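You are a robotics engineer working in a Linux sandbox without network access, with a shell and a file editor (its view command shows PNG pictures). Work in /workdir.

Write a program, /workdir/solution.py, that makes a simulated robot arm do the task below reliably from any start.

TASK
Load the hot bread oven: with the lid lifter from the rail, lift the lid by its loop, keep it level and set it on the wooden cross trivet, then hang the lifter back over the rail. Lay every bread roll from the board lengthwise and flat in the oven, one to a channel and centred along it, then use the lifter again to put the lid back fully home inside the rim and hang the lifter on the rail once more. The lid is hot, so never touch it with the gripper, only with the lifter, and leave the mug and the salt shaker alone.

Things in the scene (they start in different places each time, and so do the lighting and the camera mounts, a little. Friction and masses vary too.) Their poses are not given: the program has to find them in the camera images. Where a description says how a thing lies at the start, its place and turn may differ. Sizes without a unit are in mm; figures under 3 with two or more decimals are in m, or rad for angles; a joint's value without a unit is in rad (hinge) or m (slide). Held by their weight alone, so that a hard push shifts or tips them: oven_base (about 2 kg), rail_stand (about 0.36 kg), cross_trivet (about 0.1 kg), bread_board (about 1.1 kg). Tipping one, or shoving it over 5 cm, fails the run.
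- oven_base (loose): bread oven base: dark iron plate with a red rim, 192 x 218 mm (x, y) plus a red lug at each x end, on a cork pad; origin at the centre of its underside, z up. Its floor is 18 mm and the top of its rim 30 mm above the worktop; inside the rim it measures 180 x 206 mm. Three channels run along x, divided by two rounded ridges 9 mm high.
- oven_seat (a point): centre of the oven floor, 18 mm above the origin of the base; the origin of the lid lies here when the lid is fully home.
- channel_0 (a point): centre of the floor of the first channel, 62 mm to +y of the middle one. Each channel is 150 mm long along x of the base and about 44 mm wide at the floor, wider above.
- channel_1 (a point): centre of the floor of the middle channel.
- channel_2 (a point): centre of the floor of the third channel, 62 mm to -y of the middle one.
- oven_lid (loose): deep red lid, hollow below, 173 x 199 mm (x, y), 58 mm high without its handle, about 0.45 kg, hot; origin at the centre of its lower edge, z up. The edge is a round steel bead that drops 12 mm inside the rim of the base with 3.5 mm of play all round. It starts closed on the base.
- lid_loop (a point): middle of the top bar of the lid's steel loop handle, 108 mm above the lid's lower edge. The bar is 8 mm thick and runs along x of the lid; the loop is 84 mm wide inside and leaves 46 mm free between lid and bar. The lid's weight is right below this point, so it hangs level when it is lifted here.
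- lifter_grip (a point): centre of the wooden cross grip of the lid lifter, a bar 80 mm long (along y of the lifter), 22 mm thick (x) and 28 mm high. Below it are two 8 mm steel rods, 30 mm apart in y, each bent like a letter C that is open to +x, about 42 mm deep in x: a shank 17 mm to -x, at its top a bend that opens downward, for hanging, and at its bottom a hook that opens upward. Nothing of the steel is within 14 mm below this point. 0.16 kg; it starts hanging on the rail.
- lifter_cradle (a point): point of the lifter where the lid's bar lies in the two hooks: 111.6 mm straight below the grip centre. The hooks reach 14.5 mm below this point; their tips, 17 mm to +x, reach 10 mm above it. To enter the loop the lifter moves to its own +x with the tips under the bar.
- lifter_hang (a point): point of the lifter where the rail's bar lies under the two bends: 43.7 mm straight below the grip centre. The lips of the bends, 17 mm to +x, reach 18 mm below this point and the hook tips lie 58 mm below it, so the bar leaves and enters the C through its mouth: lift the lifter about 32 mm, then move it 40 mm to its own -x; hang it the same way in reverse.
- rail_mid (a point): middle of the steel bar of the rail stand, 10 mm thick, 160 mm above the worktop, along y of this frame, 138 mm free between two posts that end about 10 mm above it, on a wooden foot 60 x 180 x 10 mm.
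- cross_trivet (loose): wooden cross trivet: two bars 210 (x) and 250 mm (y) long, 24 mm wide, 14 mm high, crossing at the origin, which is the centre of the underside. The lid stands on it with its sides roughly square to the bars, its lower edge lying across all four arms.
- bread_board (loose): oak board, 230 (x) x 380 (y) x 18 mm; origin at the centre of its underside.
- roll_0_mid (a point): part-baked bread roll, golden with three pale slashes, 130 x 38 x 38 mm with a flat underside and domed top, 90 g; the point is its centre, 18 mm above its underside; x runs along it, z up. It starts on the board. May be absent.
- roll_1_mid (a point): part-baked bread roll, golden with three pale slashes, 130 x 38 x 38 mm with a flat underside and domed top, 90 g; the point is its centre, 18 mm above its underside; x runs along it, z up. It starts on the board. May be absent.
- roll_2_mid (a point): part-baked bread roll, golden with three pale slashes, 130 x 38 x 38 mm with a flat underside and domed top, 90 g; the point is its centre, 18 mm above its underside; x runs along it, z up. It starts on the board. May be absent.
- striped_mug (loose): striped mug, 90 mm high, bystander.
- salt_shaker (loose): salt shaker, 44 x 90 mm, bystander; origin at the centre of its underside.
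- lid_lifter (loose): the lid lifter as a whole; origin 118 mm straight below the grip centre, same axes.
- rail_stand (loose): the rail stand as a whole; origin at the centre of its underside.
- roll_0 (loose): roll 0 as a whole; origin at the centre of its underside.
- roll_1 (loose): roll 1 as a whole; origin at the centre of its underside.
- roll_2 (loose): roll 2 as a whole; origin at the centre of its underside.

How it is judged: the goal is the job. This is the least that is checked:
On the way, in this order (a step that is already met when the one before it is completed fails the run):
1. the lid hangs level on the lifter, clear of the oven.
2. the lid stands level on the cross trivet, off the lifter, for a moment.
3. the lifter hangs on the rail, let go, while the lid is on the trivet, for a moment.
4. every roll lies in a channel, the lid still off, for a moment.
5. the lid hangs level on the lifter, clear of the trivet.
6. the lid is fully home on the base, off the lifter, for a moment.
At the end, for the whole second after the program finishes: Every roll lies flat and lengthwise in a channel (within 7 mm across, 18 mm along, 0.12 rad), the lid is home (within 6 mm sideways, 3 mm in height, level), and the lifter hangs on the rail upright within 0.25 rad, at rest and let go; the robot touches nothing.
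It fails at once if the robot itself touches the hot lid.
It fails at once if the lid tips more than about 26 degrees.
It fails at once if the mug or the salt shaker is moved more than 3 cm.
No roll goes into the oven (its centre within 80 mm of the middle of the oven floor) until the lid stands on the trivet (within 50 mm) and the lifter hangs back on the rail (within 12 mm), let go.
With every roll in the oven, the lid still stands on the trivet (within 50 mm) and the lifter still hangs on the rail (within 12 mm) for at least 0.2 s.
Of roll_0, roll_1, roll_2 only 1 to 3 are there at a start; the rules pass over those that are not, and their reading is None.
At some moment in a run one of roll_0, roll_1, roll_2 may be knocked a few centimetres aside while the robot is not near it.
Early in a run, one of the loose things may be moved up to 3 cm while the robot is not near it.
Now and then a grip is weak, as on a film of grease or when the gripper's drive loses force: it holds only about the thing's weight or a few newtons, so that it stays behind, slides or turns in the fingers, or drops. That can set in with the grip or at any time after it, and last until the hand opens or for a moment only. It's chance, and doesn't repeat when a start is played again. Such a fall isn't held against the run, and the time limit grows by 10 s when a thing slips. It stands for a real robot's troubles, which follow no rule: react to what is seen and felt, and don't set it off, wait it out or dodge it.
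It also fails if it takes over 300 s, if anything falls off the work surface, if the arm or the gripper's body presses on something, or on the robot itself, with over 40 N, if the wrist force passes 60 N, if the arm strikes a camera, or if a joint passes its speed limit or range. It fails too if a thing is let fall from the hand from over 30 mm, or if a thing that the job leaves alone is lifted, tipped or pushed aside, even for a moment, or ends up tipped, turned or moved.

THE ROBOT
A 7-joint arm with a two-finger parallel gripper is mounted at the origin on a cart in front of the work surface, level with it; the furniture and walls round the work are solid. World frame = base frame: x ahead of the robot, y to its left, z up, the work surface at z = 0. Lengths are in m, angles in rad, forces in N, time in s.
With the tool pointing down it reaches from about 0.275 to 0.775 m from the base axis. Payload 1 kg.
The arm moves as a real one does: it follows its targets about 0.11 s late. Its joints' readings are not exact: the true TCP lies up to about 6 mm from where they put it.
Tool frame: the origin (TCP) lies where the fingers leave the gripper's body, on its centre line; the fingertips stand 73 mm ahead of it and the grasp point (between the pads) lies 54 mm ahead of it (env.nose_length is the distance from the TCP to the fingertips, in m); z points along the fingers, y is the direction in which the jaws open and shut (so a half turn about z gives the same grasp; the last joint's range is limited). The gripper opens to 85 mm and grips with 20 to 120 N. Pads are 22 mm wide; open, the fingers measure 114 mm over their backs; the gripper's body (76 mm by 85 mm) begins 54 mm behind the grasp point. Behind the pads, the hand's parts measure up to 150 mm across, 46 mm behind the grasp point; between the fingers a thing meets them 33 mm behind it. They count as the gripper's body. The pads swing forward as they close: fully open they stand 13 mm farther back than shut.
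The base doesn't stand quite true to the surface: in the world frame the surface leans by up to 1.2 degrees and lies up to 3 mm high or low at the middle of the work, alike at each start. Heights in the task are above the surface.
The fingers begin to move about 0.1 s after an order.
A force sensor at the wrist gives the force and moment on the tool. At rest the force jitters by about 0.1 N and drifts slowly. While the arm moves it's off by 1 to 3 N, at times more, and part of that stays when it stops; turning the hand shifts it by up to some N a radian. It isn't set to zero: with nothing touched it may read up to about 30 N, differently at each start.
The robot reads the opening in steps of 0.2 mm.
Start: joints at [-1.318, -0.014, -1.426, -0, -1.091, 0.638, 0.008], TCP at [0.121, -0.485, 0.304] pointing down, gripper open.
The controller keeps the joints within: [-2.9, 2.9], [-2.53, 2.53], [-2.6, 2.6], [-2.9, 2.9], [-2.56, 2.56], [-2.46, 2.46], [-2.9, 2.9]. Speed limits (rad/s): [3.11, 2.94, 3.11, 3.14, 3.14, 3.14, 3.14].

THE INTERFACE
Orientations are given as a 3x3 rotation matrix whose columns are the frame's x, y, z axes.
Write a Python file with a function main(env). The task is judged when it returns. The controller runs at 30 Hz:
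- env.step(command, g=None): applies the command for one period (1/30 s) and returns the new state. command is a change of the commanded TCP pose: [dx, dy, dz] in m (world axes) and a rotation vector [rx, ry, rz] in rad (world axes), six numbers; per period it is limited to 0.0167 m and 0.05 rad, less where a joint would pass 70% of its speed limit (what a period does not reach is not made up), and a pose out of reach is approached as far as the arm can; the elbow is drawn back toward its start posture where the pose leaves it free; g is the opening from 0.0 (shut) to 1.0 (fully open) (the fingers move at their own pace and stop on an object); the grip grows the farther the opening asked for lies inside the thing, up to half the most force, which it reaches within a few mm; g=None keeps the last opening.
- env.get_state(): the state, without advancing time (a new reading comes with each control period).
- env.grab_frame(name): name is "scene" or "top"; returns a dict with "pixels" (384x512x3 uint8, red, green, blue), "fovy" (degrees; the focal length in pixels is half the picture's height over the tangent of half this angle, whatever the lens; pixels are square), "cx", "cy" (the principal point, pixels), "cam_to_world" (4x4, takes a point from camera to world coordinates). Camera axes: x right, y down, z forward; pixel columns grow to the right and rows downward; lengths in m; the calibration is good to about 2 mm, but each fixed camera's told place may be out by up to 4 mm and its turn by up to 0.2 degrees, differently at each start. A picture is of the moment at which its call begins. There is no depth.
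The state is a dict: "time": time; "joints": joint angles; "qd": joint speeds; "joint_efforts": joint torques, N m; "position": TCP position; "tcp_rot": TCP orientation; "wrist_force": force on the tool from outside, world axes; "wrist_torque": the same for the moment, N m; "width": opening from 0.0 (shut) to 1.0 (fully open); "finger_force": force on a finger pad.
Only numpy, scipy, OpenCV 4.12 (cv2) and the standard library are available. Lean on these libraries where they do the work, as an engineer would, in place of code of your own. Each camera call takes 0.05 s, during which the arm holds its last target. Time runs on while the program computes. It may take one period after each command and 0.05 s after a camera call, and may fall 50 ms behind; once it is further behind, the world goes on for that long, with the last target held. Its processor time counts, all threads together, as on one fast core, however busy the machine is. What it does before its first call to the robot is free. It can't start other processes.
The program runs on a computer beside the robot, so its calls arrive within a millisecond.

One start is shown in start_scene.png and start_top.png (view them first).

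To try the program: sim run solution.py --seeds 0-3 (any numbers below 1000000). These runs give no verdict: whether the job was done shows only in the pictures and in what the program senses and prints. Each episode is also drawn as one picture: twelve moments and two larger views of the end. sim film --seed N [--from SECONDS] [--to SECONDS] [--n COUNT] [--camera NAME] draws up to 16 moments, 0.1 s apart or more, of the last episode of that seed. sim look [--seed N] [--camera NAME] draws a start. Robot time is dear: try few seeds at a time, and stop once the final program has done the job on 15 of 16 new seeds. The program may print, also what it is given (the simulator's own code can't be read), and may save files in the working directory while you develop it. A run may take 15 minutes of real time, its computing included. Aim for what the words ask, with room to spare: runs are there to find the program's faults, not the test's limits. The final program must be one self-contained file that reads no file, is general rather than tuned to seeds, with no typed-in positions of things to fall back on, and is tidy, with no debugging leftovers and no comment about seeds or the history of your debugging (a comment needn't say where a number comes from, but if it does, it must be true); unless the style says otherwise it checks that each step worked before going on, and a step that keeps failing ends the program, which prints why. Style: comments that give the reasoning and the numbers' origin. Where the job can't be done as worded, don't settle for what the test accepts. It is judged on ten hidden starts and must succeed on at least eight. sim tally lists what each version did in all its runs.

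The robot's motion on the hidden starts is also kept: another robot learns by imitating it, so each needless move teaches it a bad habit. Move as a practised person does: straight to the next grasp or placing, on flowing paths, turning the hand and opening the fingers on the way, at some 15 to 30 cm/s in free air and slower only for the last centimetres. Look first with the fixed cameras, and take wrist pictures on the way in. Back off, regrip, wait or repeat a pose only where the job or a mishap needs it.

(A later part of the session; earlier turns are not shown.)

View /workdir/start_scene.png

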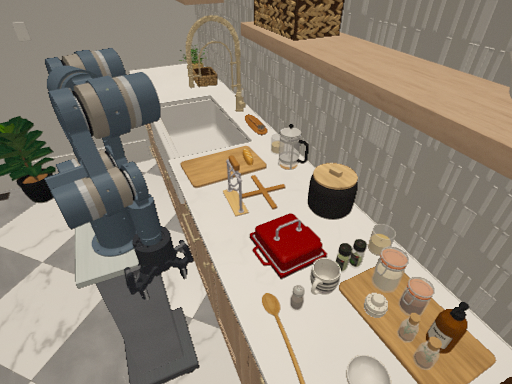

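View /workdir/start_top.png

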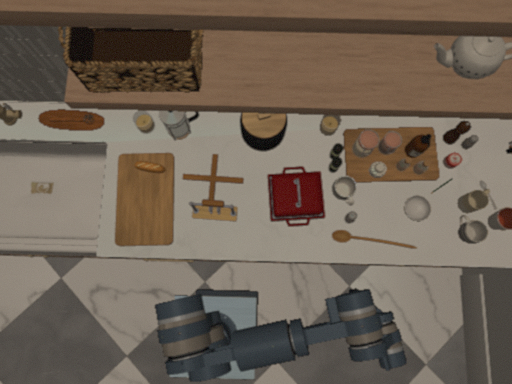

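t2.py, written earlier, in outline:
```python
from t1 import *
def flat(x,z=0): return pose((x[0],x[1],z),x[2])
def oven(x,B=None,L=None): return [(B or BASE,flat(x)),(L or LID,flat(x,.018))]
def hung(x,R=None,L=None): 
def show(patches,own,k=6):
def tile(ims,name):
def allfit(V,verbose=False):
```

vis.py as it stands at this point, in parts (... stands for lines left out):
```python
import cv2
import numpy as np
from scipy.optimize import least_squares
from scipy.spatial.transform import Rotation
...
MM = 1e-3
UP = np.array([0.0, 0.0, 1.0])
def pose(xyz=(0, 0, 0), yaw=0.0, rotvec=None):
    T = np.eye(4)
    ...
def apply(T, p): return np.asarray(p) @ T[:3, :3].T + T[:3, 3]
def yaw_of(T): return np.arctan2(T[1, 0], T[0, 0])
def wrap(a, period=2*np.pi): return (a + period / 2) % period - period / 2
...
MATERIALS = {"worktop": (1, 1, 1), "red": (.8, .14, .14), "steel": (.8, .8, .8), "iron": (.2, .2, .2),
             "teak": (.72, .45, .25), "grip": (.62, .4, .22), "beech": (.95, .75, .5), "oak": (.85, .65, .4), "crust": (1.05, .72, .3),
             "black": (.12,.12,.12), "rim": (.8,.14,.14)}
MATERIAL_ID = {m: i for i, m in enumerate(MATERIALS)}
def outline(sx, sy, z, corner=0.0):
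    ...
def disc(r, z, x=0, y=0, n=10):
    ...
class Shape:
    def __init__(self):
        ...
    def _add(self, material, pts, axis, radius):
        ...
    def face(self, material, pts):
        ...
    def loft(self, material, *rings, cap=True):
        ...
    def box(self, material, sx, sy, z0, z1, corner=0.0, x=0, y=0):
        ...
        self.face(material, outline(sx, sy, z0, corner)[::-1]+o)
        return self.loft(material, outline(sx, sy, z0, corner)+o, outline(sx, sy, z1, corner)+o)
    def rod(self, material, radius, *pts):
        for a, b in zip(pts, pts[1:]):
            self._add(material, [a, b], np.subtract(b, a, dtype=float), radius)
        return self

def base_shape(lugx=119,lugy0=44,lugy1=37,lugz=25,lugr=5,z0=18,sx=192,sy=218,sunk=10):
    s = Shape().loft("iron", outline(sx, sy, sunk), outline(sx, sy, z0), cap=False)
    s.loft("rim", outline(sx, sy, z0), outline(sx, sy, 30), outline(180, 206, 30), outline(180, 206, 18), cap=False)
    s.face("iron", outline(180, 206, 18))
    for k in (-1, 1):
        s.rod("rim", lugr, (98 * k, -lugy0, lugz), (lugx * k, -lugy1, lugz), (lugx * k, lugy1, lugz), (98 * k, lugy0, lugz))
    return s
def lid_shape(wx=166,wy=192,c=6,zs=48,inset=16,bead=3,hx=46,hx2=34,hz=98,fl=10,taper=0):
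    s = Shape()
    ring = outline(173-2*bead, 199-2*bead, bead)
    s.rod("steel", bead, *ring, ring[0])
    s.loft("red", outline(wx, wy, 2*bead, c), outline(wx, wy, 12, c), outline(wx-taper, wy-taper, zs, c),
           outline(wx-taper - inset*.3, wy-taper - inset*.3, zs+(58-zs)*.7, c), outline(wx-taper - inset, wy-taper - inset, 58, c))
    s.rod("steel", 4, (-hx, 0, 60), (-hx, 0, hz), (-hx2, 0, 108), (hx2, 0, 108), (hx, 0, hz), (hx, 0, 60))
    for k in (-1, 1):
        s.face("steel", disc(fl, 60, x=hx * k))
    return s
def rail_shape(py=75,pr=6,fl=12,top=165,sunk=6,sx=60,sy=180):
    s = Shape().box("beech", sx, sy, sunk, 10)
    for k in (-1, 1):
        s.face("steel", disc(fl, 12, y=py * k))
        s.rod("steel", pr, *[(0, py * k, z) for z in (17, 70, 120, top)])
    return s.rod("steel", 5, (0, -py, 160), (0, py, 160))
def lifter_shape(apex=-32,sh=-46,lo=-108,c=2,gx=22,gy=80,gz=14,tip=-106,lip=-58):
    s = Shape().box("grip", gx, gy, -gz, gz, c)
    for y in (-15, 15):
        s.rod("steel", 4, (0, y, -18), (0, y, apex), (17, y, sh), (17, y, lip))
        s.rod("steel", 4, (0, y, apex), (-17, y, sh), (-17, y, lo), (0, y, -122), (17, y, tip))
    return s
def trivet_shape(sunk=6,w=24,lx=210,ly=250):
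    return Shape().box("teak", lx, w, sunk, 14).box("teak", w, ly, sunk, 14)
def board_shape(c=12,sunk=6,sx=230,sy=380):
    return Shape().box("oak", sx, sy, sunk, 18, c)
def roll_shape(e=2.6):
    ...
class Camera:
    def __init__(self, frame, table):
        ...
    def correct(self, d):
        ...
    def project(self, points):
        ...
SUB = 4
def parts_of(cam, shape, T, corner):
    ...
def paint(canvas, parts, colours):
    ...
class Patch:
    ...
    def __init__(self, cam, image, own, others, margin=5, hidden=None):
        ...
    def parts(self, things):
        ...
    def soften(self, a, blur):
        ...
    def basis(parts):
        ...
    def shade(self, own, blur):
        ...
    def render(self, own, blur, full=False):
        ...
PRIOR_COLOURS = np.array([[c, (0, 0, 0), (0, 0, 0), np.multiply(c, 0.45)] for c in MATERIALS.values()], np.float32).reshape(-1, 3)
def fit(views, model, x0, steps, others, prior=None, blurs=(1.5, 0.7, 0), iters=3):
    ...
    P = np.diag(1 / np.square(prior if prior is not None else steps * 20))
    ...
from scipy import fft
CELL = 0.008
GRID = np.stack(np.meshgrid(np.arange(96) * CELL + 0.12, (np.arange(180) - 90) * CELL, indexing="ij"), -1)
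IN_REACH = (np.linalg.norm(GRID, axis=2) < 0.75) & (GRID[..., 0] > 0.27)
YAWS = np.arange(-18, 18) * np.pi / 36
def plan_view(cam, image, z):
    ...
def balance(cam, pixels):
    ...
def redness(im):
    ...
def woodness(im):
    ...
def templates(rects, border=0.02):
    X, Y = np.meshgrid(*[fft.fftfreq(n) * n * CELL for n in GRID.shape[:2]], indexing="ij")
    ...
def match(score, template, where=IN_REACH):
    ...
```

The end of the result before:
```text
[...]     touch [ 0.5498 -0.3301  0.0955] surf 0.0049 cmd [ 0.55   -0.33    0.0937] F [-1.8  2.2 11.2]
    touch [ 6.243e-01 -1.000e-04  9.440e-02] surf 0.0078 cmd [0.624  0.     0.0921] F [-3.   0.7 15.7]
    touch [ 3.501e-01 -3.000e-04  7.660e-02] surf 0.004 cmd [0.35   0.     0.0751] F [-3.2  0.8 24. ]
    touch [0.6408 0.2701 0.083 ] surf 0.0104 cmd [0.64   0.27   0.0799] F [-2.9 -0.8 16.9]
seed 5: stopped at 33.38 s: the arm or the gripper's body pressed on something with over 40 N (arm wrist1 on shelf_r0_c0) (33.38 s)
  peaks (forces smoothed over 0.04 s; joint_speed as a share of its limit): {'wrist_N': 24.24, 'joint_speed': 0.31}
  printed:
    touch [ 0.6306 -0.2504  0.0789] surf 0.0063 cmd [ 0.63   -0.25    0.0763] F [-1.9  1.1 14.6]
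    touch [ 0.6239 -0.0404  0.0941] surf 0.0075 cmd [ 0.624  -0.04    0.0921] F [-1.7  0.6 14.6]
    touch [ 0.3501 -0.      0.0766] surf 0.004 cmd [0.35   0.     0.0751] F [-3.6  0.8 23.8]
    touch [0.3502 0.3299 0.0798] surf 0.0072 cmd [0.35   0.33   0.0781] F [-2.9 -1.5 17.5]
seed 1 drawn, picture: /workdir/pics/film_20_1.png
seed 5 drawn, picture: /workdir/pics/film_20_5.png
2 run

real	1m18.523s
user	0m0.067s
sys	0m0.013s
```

```bash
cd /workdir; export OMP_NUM_THREADS=1; cat > v3.py <<'E'
import pickle,cv2,numpy as np
d=pickle.load(open('data/c1.pkl','rb'))
S=[d['shots'][i] for i in (1,4,7,10,11,13)]
ims=[np.hstack([s['top']['pixels'][60:340,60:420],s['scene']['pixels'][20:300,60:420]])[...,::-1] for s in S]
cv2.imwrite('pics/z.png',cv2.resize(np.vstack([np.hstack(ims[i:i+2]) for i in (0,2,4)]),None,fx=1.35,fy=1.35,interpolation=cv2.INTER_CUBIC))
for s in d['shots']: print(s['tag'],np.round(s['state']['position'],3),np.round(s['state']['joints'],2),round(s['state']['width'],2),np.round(s['state']['wrist_force'],1))
E
python3 v3.py
```

View /workdir/pics/z.png

View /workdir/pics/film_20_5.png

```text
start [ 0.121 -0.485  0.303] [-1.32 -0.01 -1.43  0.   -1.09  0.64  0.01] 1.0 [ 0.8 -5.1 -2.3]
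high [ 0.37  -0.33   0.301] [-0.72 -0.03 -1.44  0.   -1.1   0.63 -0.72] 1.0 [ 2.2  0.3 -2.5]
mid [ 0.37 -0.33  0.16] [-0.72  0.05 -1.66  0.   -1.    0.43 -0.72] 0.6 [ 2.2  0.1 -2.2]
touch [ 0.37  -0.33   0.093] [-0.72  0.13 -1.73  0.   -0.93  0.35 -0.72] 0.0 [-0.2  2.3 13. ]
high [ 0.55  -0.33   0.301] [-0.53  0.41 -0.99 -0.   -0.89  0.85  0.67] 1.0 [ 1.2 -4.8 -2.4]
mid [ 0.55 -0.33  0.16] [-0.53  0.48 -1.2  -0.   -0.82  0.64  0.67] 0.6 [ 1.6 -4.9 -2. ]
touch [ 0.55  -0.33   0.096] [-0.53  0.54 -1.25 -0.   -0.79  0.56  0.67] 0.0 [-0.6 -2.5  9.1]
high [ 0.624 -0.001  0.3  ] [ 0.01  0.36 -1.06 -0.   -0.91  0.81  0.01] 1.0 [ 2.   0.2 -2.3]
mid [ 0.624 -0.     0.16 ] [ 0.01  0.42 -1.26 -0.   -0.85  0.61  0.01] 0.6 [ 2.3 -0.  -2.1]
touch [ 0.624 -0.     0.094] [ 0.01  0.49 -1.31  0.   -0.81  0.53  0.01] 0.0 [-0.8  0.5 13.4]
high [ 0.35  -0.     0.302] [ 0.01 -0.47 -1.79  0.   -1.32  0.5   0.01] 1.0 [ 2.3  0.1 -2.4]
mid [ 0.349 -0.     0.16 ] [ 0.01 -0.42 -2.06  0.   -1.21  0.29  0.01] 0.6 [ 2.2  0.2 -2.2]
touch [ 0.35  -0.     0.077] [ 0.01 -0.31 -2.16 -0.   -1.1   0.19  0.01] 0.0 [-1.1  0.9 21.7]
high [0.639 0.271 0.297] [ 0.41  0.59 -0.79 -0.   -0.8   0.97  0.4 ] 1.0 [ 2.   0.2 -2.2]
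mid [0.64  0.27  0.162] [ 0.4   0.64 -1.   -0.   -0.75  0.76  0.4 ] 0.6 [ 2.3  0.1 -2.1]
touch [0.641 0.27  0.083] [ 0.4   0.71 -1.06 -0.   -0.71  0.66  0.4 ] 0.0 [-0.7 -0.5 14.7]
```

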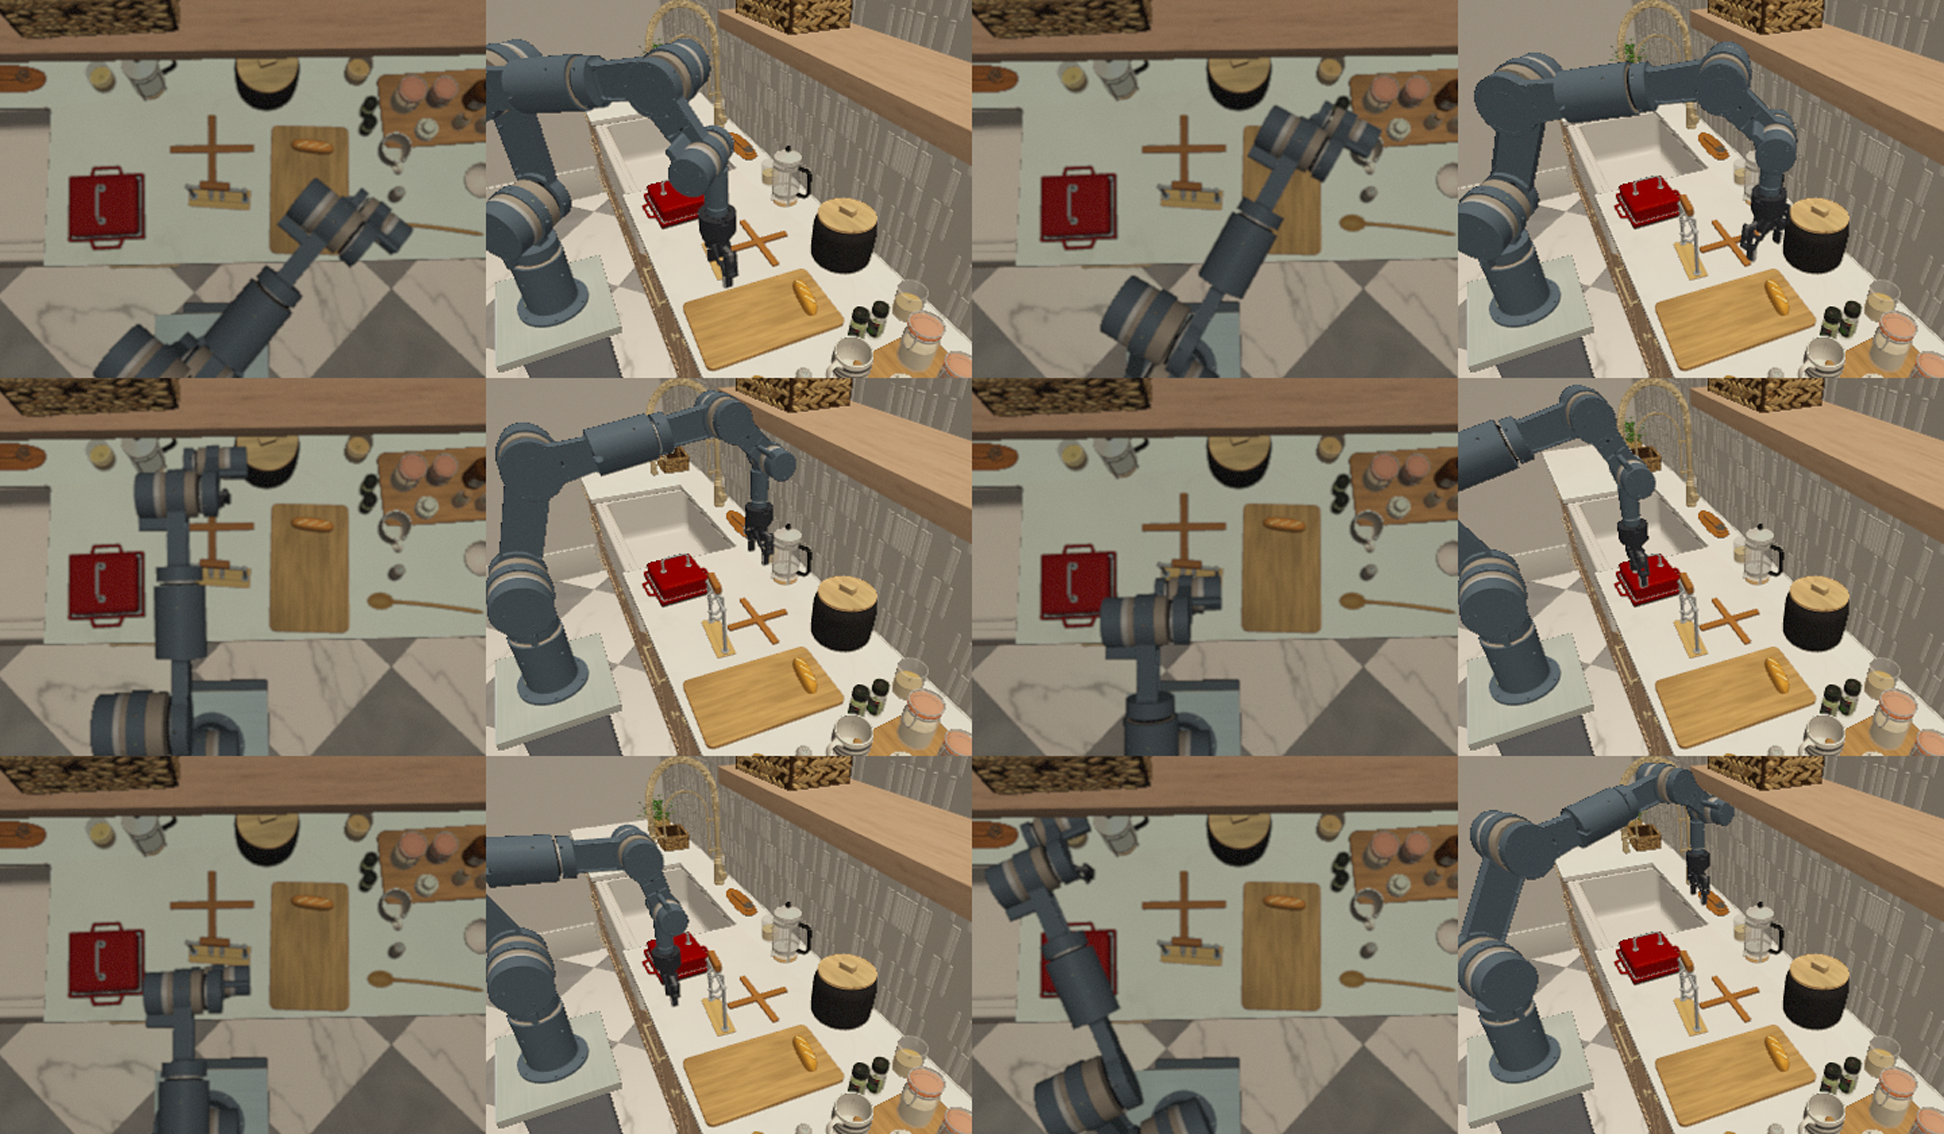

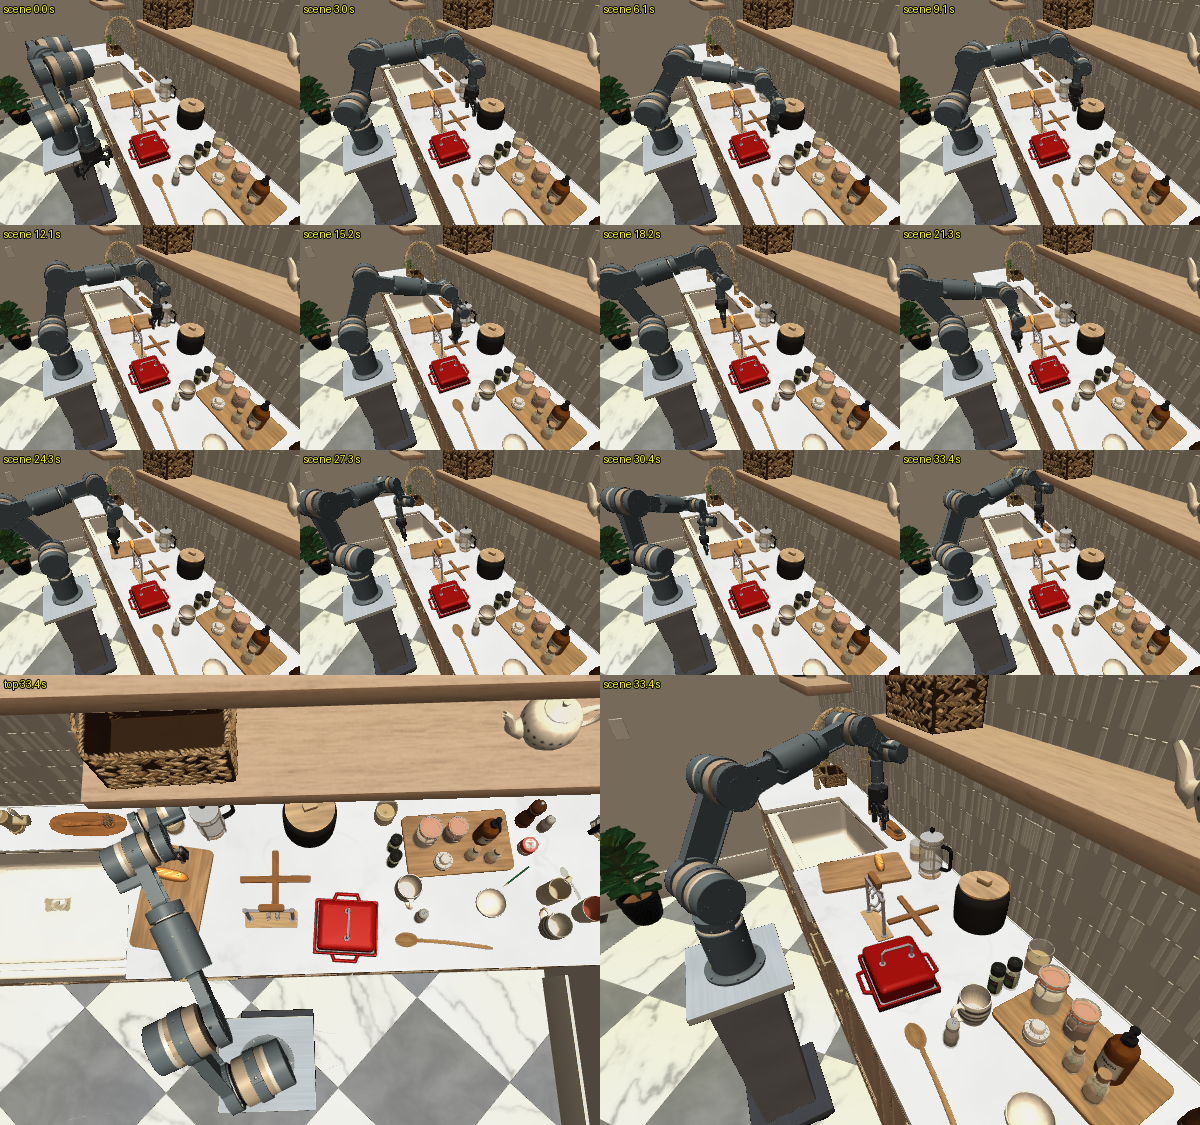

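```bash
cd /workdir; export OMP_NUM_THREADS=1; cat > fk.py <<'E'
from vis import *
import pickle
d=pickle.load(open('data/c1.pkl','rb')); L=d['log'][::5]
Q=np.array([l['joints'] for l in L]); P=np.array([l['position'] for l in L])
print(np.abs(Q[:,3]).max())
def fk(p,q):
    a2=q[:,1]; a3=a2-q[:,2]; a5=a3-q[:,4]; a6=a5+q[:,5]
    r=p[0]+p[2]*np.sin(a2)+p[3]*np.sin(a3)+p[4]*np.sin(a5)+p[5]*np.sin(a6)
    z=p[1]+p[2]*np.cos(a2)+p[3]*np.cos(a3)+p[4]*np.cos(a5)+p[5]*np.cos(a6)
    c,s=np.cos(q[:,0]),np.sin(q[:,0])
    return np.c_[r*c-p[6]*s,r*s+p[6]*c,z]
r=least_squares(lambda p:(fk(p,Q)-P).ravel(),[0,.3,.4,.4,.15,.3,0]); print(r.x.round(4),np.abs(r.fun).max())
# shelf edge
rows=[]
for s in range(0,16,2):
    D=pickle.load(open(f'data/s{s}.pkl','rb'))
    t=D['top'][0]; im=np.mean([f['pixels'] for f in D['top']],0); cam=Camera(t,np.eye(4))
    out=[]
    for u in (100,215,300):
        col=im[80:125,u].sum(1); v=80+np.argmax(np.diff(col))+.5
        ray=cam.pose[:3,:3]@np.r_[(np.array([u,v])-cam.centre)/cam.focal,1]
        out.append([(cam.pose[:3,3]+ray*(z-cam.pose[2,3])/ray[2])[:2].round(3) for z in (.5,.55)])
    print(s,np.array(out).reshape(3,-1).tolist())
D=pickle.load(open('data/s0.pkl','rb')); cam=Camera(D['scene'][0],np.eye(4))
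for uv in ((512,170),(237,35),(512,123),(237,26)):
    ray=cam.pose[:3,:3]@np.r_[(np.array(uv)-cam.centre)/cam.focal,1]
    print(uv,[(cam.pose[:3,3]+ray*(x-cam.pose[0,3])/ray[0]).round(3) for x in (.70,.72)])
import matplotlib
E
python3 fk.py 2>&1 | grep -v -i 'matplotlib\|Traceback\|File'
cat > v4.py <<'E'
import pickle,cv2,numpy as np
from vis import *
d=pickle.load(open('data/c1.pkl','rb'))
ims=[]
for i in (0,1,2,3,4,5,6,7,9,11,12,14):
    s=d['shots'][i]; cam=Camera(s['scene'],np.eye(4)); p=s['state']['position']
    uv,z=cam.project(p); r=int(.12*cam.focal/z)
    im=cv2.getRectSubPix(s['scene']['pixels'],(2*r,2*r),tuple(uv.astype(float)))
    im=(255*(im/255.)**.6).astype(np.uint8)
    ims.append(cv2.resize(im[...,::-1],(450,450),interpolation=cv2.INTER_CUBIC))
cv2.imwrite('pics/z.png',np.vstack([np.hstack(ims[i:i+4]) for i in (0,4,8)]))
L=d['log']
for l in L[60:130:3]: print(round(l['time'],2),np.round(l['cmd']-l['position'],4),np.round(l['wrist_force'],1),l['g'],round(l['width'],3))
E
python3 v4.py
```

View /workdir/pics/z.png

```text
0.001342785252958065
[-0.      0.289   0.292   0.4312  0.1315  0.2397 -0.0038] 0.0003929640242282262
0 [[0.705, 0.328, 0.683, 0.309], [0.703, -0.012, 0.682, -0.017], [0.699, -0.262, 0.678, -0.256]]
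2 [[0.707, 0.317, 0.685, 0.298], [0.702, -0.03, 0.681, -0.034], [0.701, -0.285, 0.679, -0.279]]
4 [[0.697, 0.292, 0.676, 0.274], [0.695, -0.046, 0.674, -0.05], [0.693, -0.295, 0.672, -0.288]]
6 [[0.699, 0.32, 0.677, 0.301], [0.696, -0.026, 0.675, -0.031], [0.698, -0.281, 0.677, -0.275]]
8 [[0.699, 0.294, 0.676, 0.277], [0.7, -0.051, 0.678, -0.054], [0.699, -0.306, 0.677, -0.299]]
10 [[0.7, 0.282, 0.679, 0.264], [0.7, -0.065, 0.678, -0.068], [0.697, -0.322, 0.675, -0.315]]
12 [[0.701, 0.323, 0.68, 0.304], [0.7, -0.025, 0.678, -0.03], [0.697, -0.281, 0.675, -0.275]]
14 [[0.697, 0.318, 0.675, 0.299], [0.698, -0.023, 0.675, -0.028], [0.699, -0.274, 0.676, -0.268]]
(512, 170) [array([ 0.7  , -0.771,  0.555]), array([ 0.72 , -0.763,  0.545])]
(237, 35) [array([0.7  , 0.44 , 0.569]), array([0.72 , 0.49 , 0.559])]
(512, 123) [array([ 0.7  , -0.737,  0.627]), array([ 0.72 , -0.728,  0.619])]
(237, 26) [array([0.7  , 0.435, 0.605]), array([0.72 , 0.485, 0.597])]
2.13 [ 0.0107  0.0038 -0.0011] [ 1.7  0.6 -2.5] 1.0 1.0
2.23 [ 0.0091  0.0031 -0.0012] [ 3.6  0.2 -2.7] 1.0 1.0
2.33 [ 0.0068  0.0029 -0.0012] [ 2.5 -0.1 -2. ] 1.0 1.0
2.43 [ 0.0045  0.0023 -0.0009] [ 2.  -0.4 -2.3] 1.0 1.0
2.53 [ 0.0023  0.0013 -0.0006] [ 2.2  0.7 -2.2] 1.0 1.0
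2.63 [ 0.0005  0.0004 -0.0005] [ 2.4  0.3 -2.2] None 1.0
2.73 [ 0.0003  0.0004 -0.0005] [ 2.   0.2 -2.3] None 1.0
2.83 [ 0.0003  0.0004 -0.0005] [ 2.2  0.3 -2.5] None 1.0
3.03 [ 0.0002  0.0005 -0.0061] [ 2.3  0.4 -2.3] 0.6 1.0
3.13 [-0.001   0.0016 -0.0189] [ 1.7  0.2 -0.4] 0.6 0.856
3.23 [-0.0018  0.0022 -0.0255] [ 2.8  0.3 -2.2] 0.6 0.693
3.33 [-0.0008  0.0011 -0.0265] [ 1.6  0.3 -3. ] 0.6 0.601
3.43 [-0.0004  0.0007 -0.0262] [ 2.7 -0.  -1.6] 0.6 0.601
3.53 [-0.0002  0.0005 -0.0237] [ 0.3  0.1 -2.7] 0.6 0.601
3.63 [ 0.0001  0.0002 -0.018 ] [ 2.6  0.2 -3.6] 0.6 0.601
3.73 [ 0.0005 -0.0001 -0.0093] [ 2.5  0.4 -3.3] 0.6 0.601
3.83 [ 0.0008 -0.0004 -0.0008] [ 2.1  0.3 -3.4] None 0.601
3.93 [0.0004 0.     0.0001] [ 2.   0.3 -2.6] None 0.601
4.03 [0.0002 0.0001 0.0001] [ 2.2  0.1 -2.2] None 0.601
4.23 [-0.0002  0.0005 -0.0072] [ 2.1  0.2 -2.3] 0.0 0.601
4.33 [-0.0022  0.0023 -0.0198] [ 2.3 -0.2 -0.4] 0.0 0.444
4.43 [-0.0019  0.002  -0.0212] [ 2.5 -0.2 -1.3] 0.0 0.268
4.53 [ 0.0004  0.     -0.0114] [ 2.8  0.4 -2.6] 0.0 0.092
4.63 [ 0.002  -0.0016  0.0009] [ 3.   0.5 -3.6] None 0.0
```

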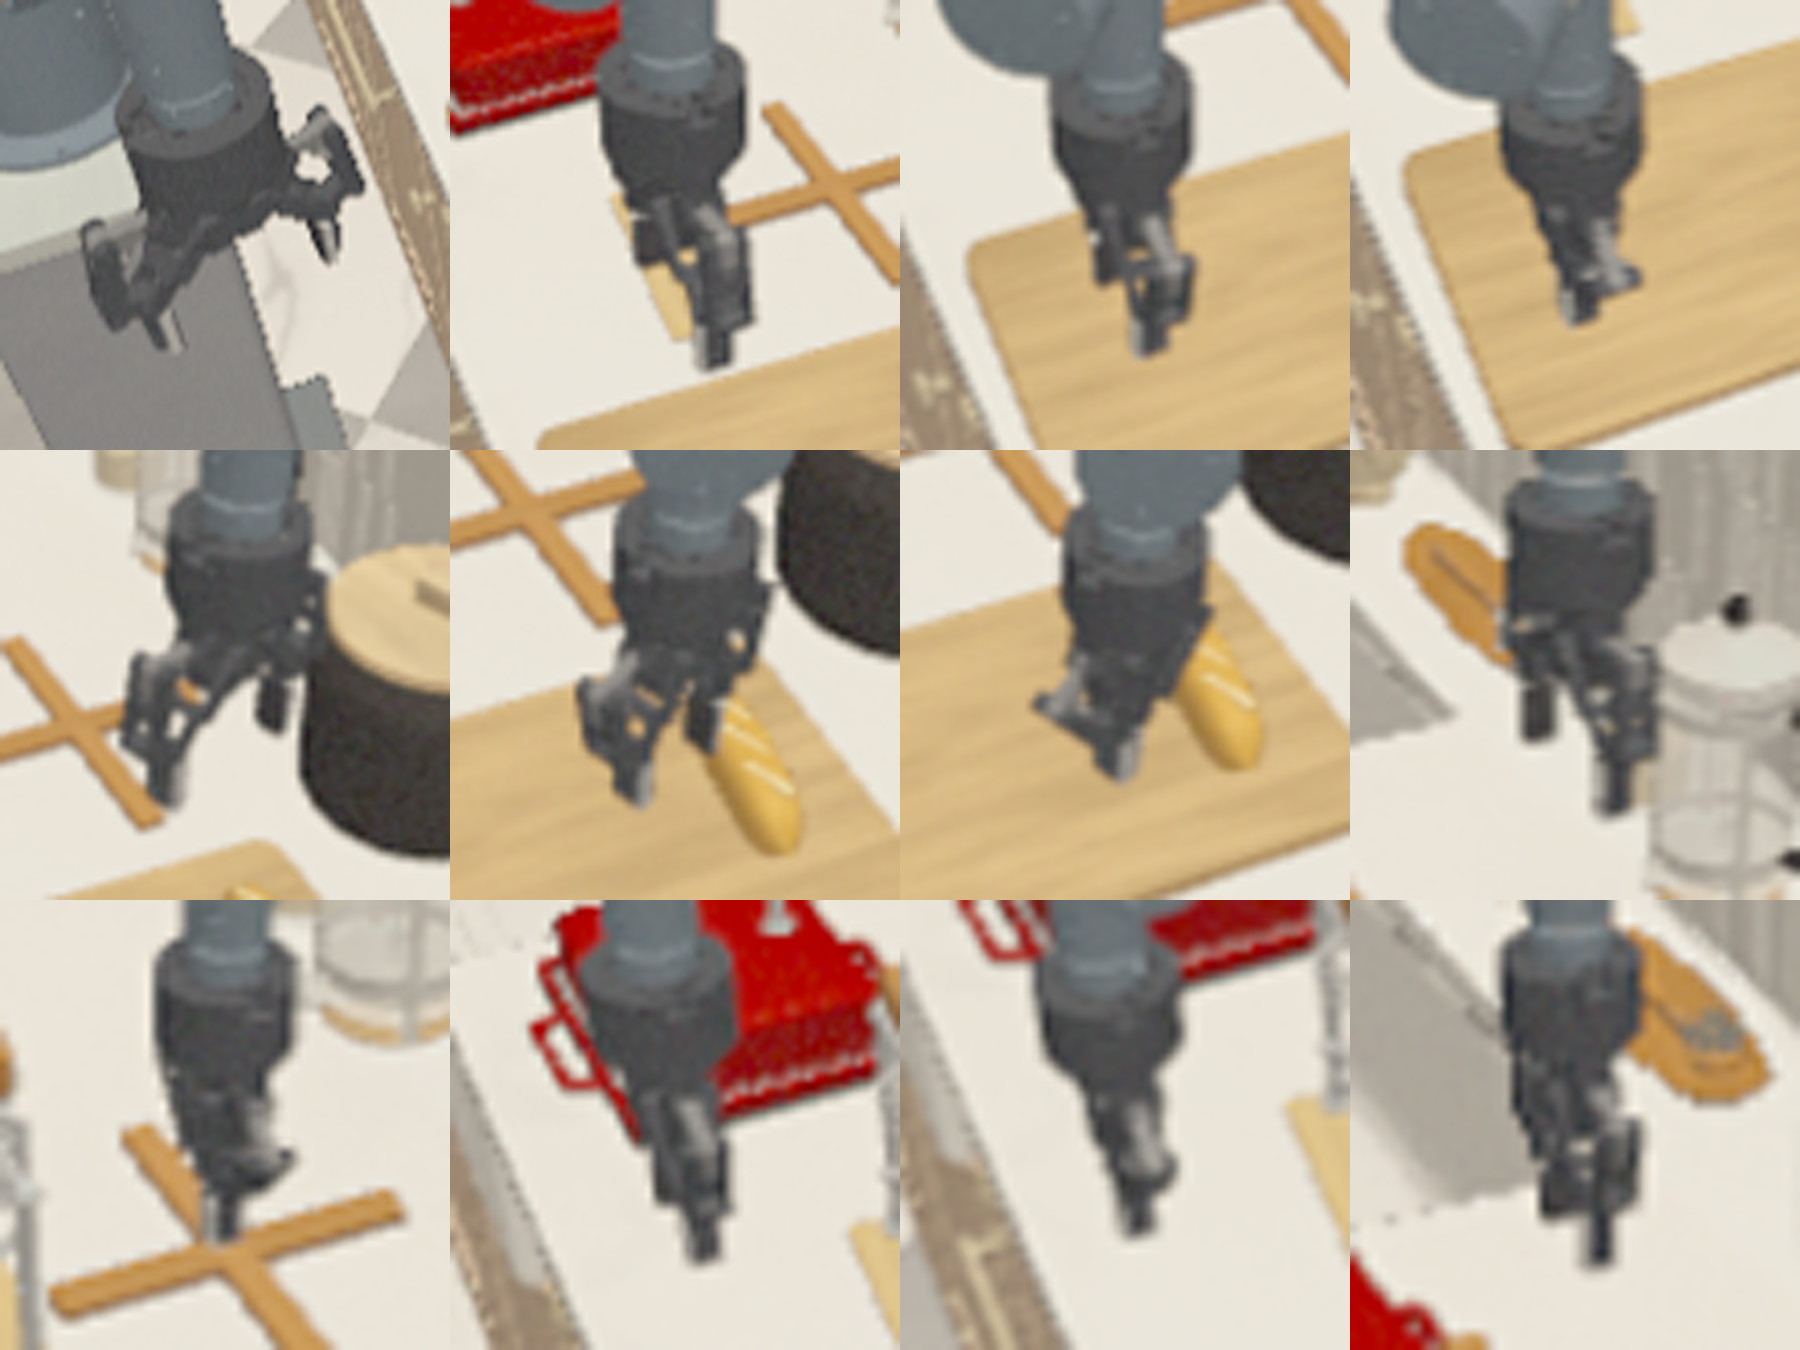

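```bash
cd /workdir; export OMP_NUM_THREADS=1; python3 - <<'E'
s=open('vis.py').read()
import re
s=s.replace('lugx=119,lugy0=44,lugy1=37,lugz=25,lugr=5,z0=18,sx=192,sy=218,sunk=10','lugx=116.5,lugy0=43,lugy1=36,lugz=22,lugr=5,z0=15,sx=190,sy=216,sunk=8')
s=s.replace('wx=166,wy=192,c=6,zs=48,inset=16,bead=3,hx=46,hx2=34,hz=98,fl=10,taper=0','wx=164,wy=190,c=8,zs=40,inset=22,bead=4,hx=46,hx2=38,hz=100,fl=10.5,taper=0')
s=s.replace('sunk=6,w=24,lx=210,ly=250','sunk=6,w=22,lx=208,ly=248').replace('sx=230,sy=380','sx=228,sy=378').replace('sx=60,sy=180','sx=58,sy=178').replace('fl=12','fl=11')
s=s.replace('apex=-32,sh=-46,lo=-108,c=2,gx=22,gy=80,gz=14,tip=-106','apex=-33,sh=-46,lo=-108,c=4,gx=20,gy=78,gz=12,tip=-107')
open('vis.py','w').write(s)
E
cat > t3.py <<'E'
from t2 import *
def table(a,b,c): return pose((0,0,c),rotvec=(b,-a,0))
def back(cam,uv,z):
    ray=np.c_[(uv-cam.centre)/cam.focal,np.ones(len(uv))]@cam.pose[:3,:3].T
    return cam.pose[:3,3]+ray*((z-cam.pose[2,3])/ray[:,2])[:,None]
T0=table(.0133,.008,-.003)
H={'oven':.05,'trivet':.012,'board':.015,'rail':.05}
obs=[]
for s in range(16):
    V=load(s,T0); res,_=allfit(V); d=pickle.load(open(f'data/s{s}.pkl','rb'))
    print(s,*[f"{n} {np.round((res['scene',n]-res['top',n])[:3]*1000,1)}" for n in H], res['top','rail'][3:].round(3),res['scene','rail'][3:].round(3))
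    obs.append((d,{c:np.array([V[c][0].project(np.r_[res[c,n][:2],H[n]])[0] for n in H]) for c in V}))
z=np.array(list(H.values()))
def r(p):
    return np.concatenate([(back(Camera(d['top'][0],table(*p)),uv['top'],z)-back(Camera(d['scene'][0],table(*p)),uv['scene'],z))[:,:2].ravel() for d,uv in obs])
o=least_squares(r,[.0133,.008,-.003]); print(o.x,o.fun.reshape(16,4,2).mean(0),o.fun.reshape(16,4,2).std(0))
E
python3 t3.py
cat > v5.py <<'E'
from vis import *
import pickle
def arm(st):
    q=st['joints']; a2=q[1];a3=a2-q[2]
    out=np.array([np.cos(q[0]),np.sin(q[0]),0]); left=np.cross(UP,out)
    sh=UP*.289; el=sh+.292*(np.sin(a2)*out+np.cos(a2)*UP); w=el+.431*(np.sin(a3)*out+np.cos(a3)*UP)
    R=st['tcp_rot'];p=st['position']; k=p-.24*R[:,2]
    mid=.45*el+.55*w
    return [(sh+.04*left,el+.04*left,.07),(el,el+.13*left,.075),(el+.02*left,mid+.02*left,.055),(mid+.02*left,w+.02*left,.035),(w-.02*left,w+.06*left,.058),(w-.04*left,k-.04*left,.04),(k+.01*left,k-.07*left,.04),(k,p-.08*R[:,2],.03),(p-.06*R[:,2],p-.02*R[:,2],.042)]
d=pickle.load(open('data/c1.pkl','rb'))
ims=[]
for i in (4,7,13):
  s=d['shots'][i]; row=[]
  for c in ('top','scene'):
    cam=Camera(s[c],np.eye(4)); im=cv2.resize(s[c]['pixels'][...,::-1],None,fx=2,fy=2,interpolation=cv2.INTER_CUBIC); m=np.zeros(im.shape[:2],np.uint8)
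    for a,b,r in arm(s['state']):
        uv,z=cam.project(np.array([a,b])); uv=(uv*2+.5).astype(int)
        cv2.line(m,uv[0].tolist(),uv[1].tolist(),255,int(4*r*cam.focal/z.min()))
    cv2.drawContours(im,cv2.findContours(m,1,1)[0],-1,(0,255,0))
    row.append(im[100:768,100:800] if c=='top' else im[0:668,100:800])
  ims.append(np.hstack(row))
cv2.imwrite('pics/z.png',np.vstack(ims))
E
python3 v5.py
```

View /workdir/pics/z.png

```text
0 oven [-1.4  6.  -4.5] trivet [-2.4  0.  -6.4] board [-2.6 -0.9 -4.8] rail [-2.1  1.5  2.9] [-0.019 -0.007] [-0.018 -0.002]
1 oven [ 5.4 -2.6  4.9] trivet [ 3.6 -9.1  3.3] board [ 3.6 -9.2  0.5] rail [ 3.7 -8.8  2.8] [ 0.001 -0.007] [0.002 0.007]
2 oven [-5.5  3.  -1.7] trivet [-6.4 -0.6 -0.2] board [-5.8  0.1  0.8] rail [-6.   0.8 -1. ] [ 0.001 -0.001] [0.002 0.005]
3 oven [-0.   1.4 -1.5] trivet [-1.4 -2.7  1. ] board [-3.  -4.3  1.5] rail [-1.1 -2.6 -7. ] [ 0.024 -0.015] [ 0.025 -0.009]
4 oven [-1.9 -4.4  2.8] trivet [-1.7 -8.9  2.6] board [ 0.3 -7.9  1.8] rail [-1.6 -7.9  6.2] [ 0.022 -0.002] [0.025 0.006]
5 oven [-1.2 -0.8  3.1] trivet [-3.5 -4.2  1.8] board [-6.1 -4.9  0.9] rail [-3.5 -3.2 -5.7] [-0.011 -0.002] [-0.012 -0.009]
6 oven [ 2.7  8.5 -5.2] trivet [ 1.6  3.1 -1.3] board [ 1.4  2.9 -0.3] rail [ 1.9  4.6 -3.2] [-0.013 -0.011] [-0.012 -0.001]
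7 oven [ 0.5 -0.7 -8.2] trivet [ 0.7 -5.  -7.7] board [ 3.2 -4.2 -7.3] rail [ 1.4 -3.3 -3.4] [-0.017 -0.005] [-0.016  0.009]
8 oven [ 4.7 -2.9 -3.2] trivet [ 2.5 -6.  -1.1] board [ 2.2 -3.9 -2.9] rail [ 3.5 -5.1 -4.5] [-0.017 -0.004] [-0.016 -0.009]
9 oven [-6.   2.6  1.8] trivet [-7.3  0.4  0.9] board [-6.8  1.8  0.8] rail [-6.7  1.3 -5.6] [ 0.015 -0.   ] [ 0.016 -0.009]
10 oven [ 3.1  3.8 -2.7] trivet [ 2.6 -1.4 -2.4] board [ 2.2 -2.  -1.1] rail [ 1.8 -0.5  0.1] [ 0.018 -0.002] [ 0.021 -0.01 ]
11 oven [ 1.3 -1.5 -1.1] trivet [ 0.7 -5.2 -0.8] board [ 0.8 -2.7 -1.5] rail [ 0.6 -2.5 -0.2] [-0.014 -0.016] [-0.015 -0.003]
12 oven [-1.1 -8.1  0.3] trivet [ -2.7 -12.2  -0.8] board [ -4.  -15.3   0.8] rail [ -2.3 -12.1   0.5] [ 0.023 -0.007] [ 0.023 -0.015]
13 oven [-7.4 -1.  -1.4] trivet [-8.8 -5.5 -1.3] board [-7.9 -6.1 -5. ] rail [-7.4 -4.  -3.9] [0.014 0.009] [ 0.015 -0.009]
14 oven [ 1.6 -1.1 -3.3] trivet [ 1.1 -4.2 -1.7] board [ 1.5 -3.6 -1.1] rail [ 1.1 -3.  -5.5] [ 0.02  -0.011] [ 0.02  -0.009]
15 oven [-1.  -7.  -6.8] trivet [ -3.  -11.3  -2.1] board [-1.9 -9.1 -2.9] rail [-2.4 -9.  -5.3] [ 0.02  -0.013] [0.021 0.003]
[0.00126453 0.01114663 0.00016549] [[-0.00024563 -0.00234642]
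 [ 0.00023614  0.00018472]
 [ 0.00061757  0.0011914 ]
 [ 0.00062368  0.00080462]] [[0.00345095 0.00434506]
 [0.0035891  0.00417924]
 [0.00381246 0.00448905]
 [0.00337249 0.00434368]]
```

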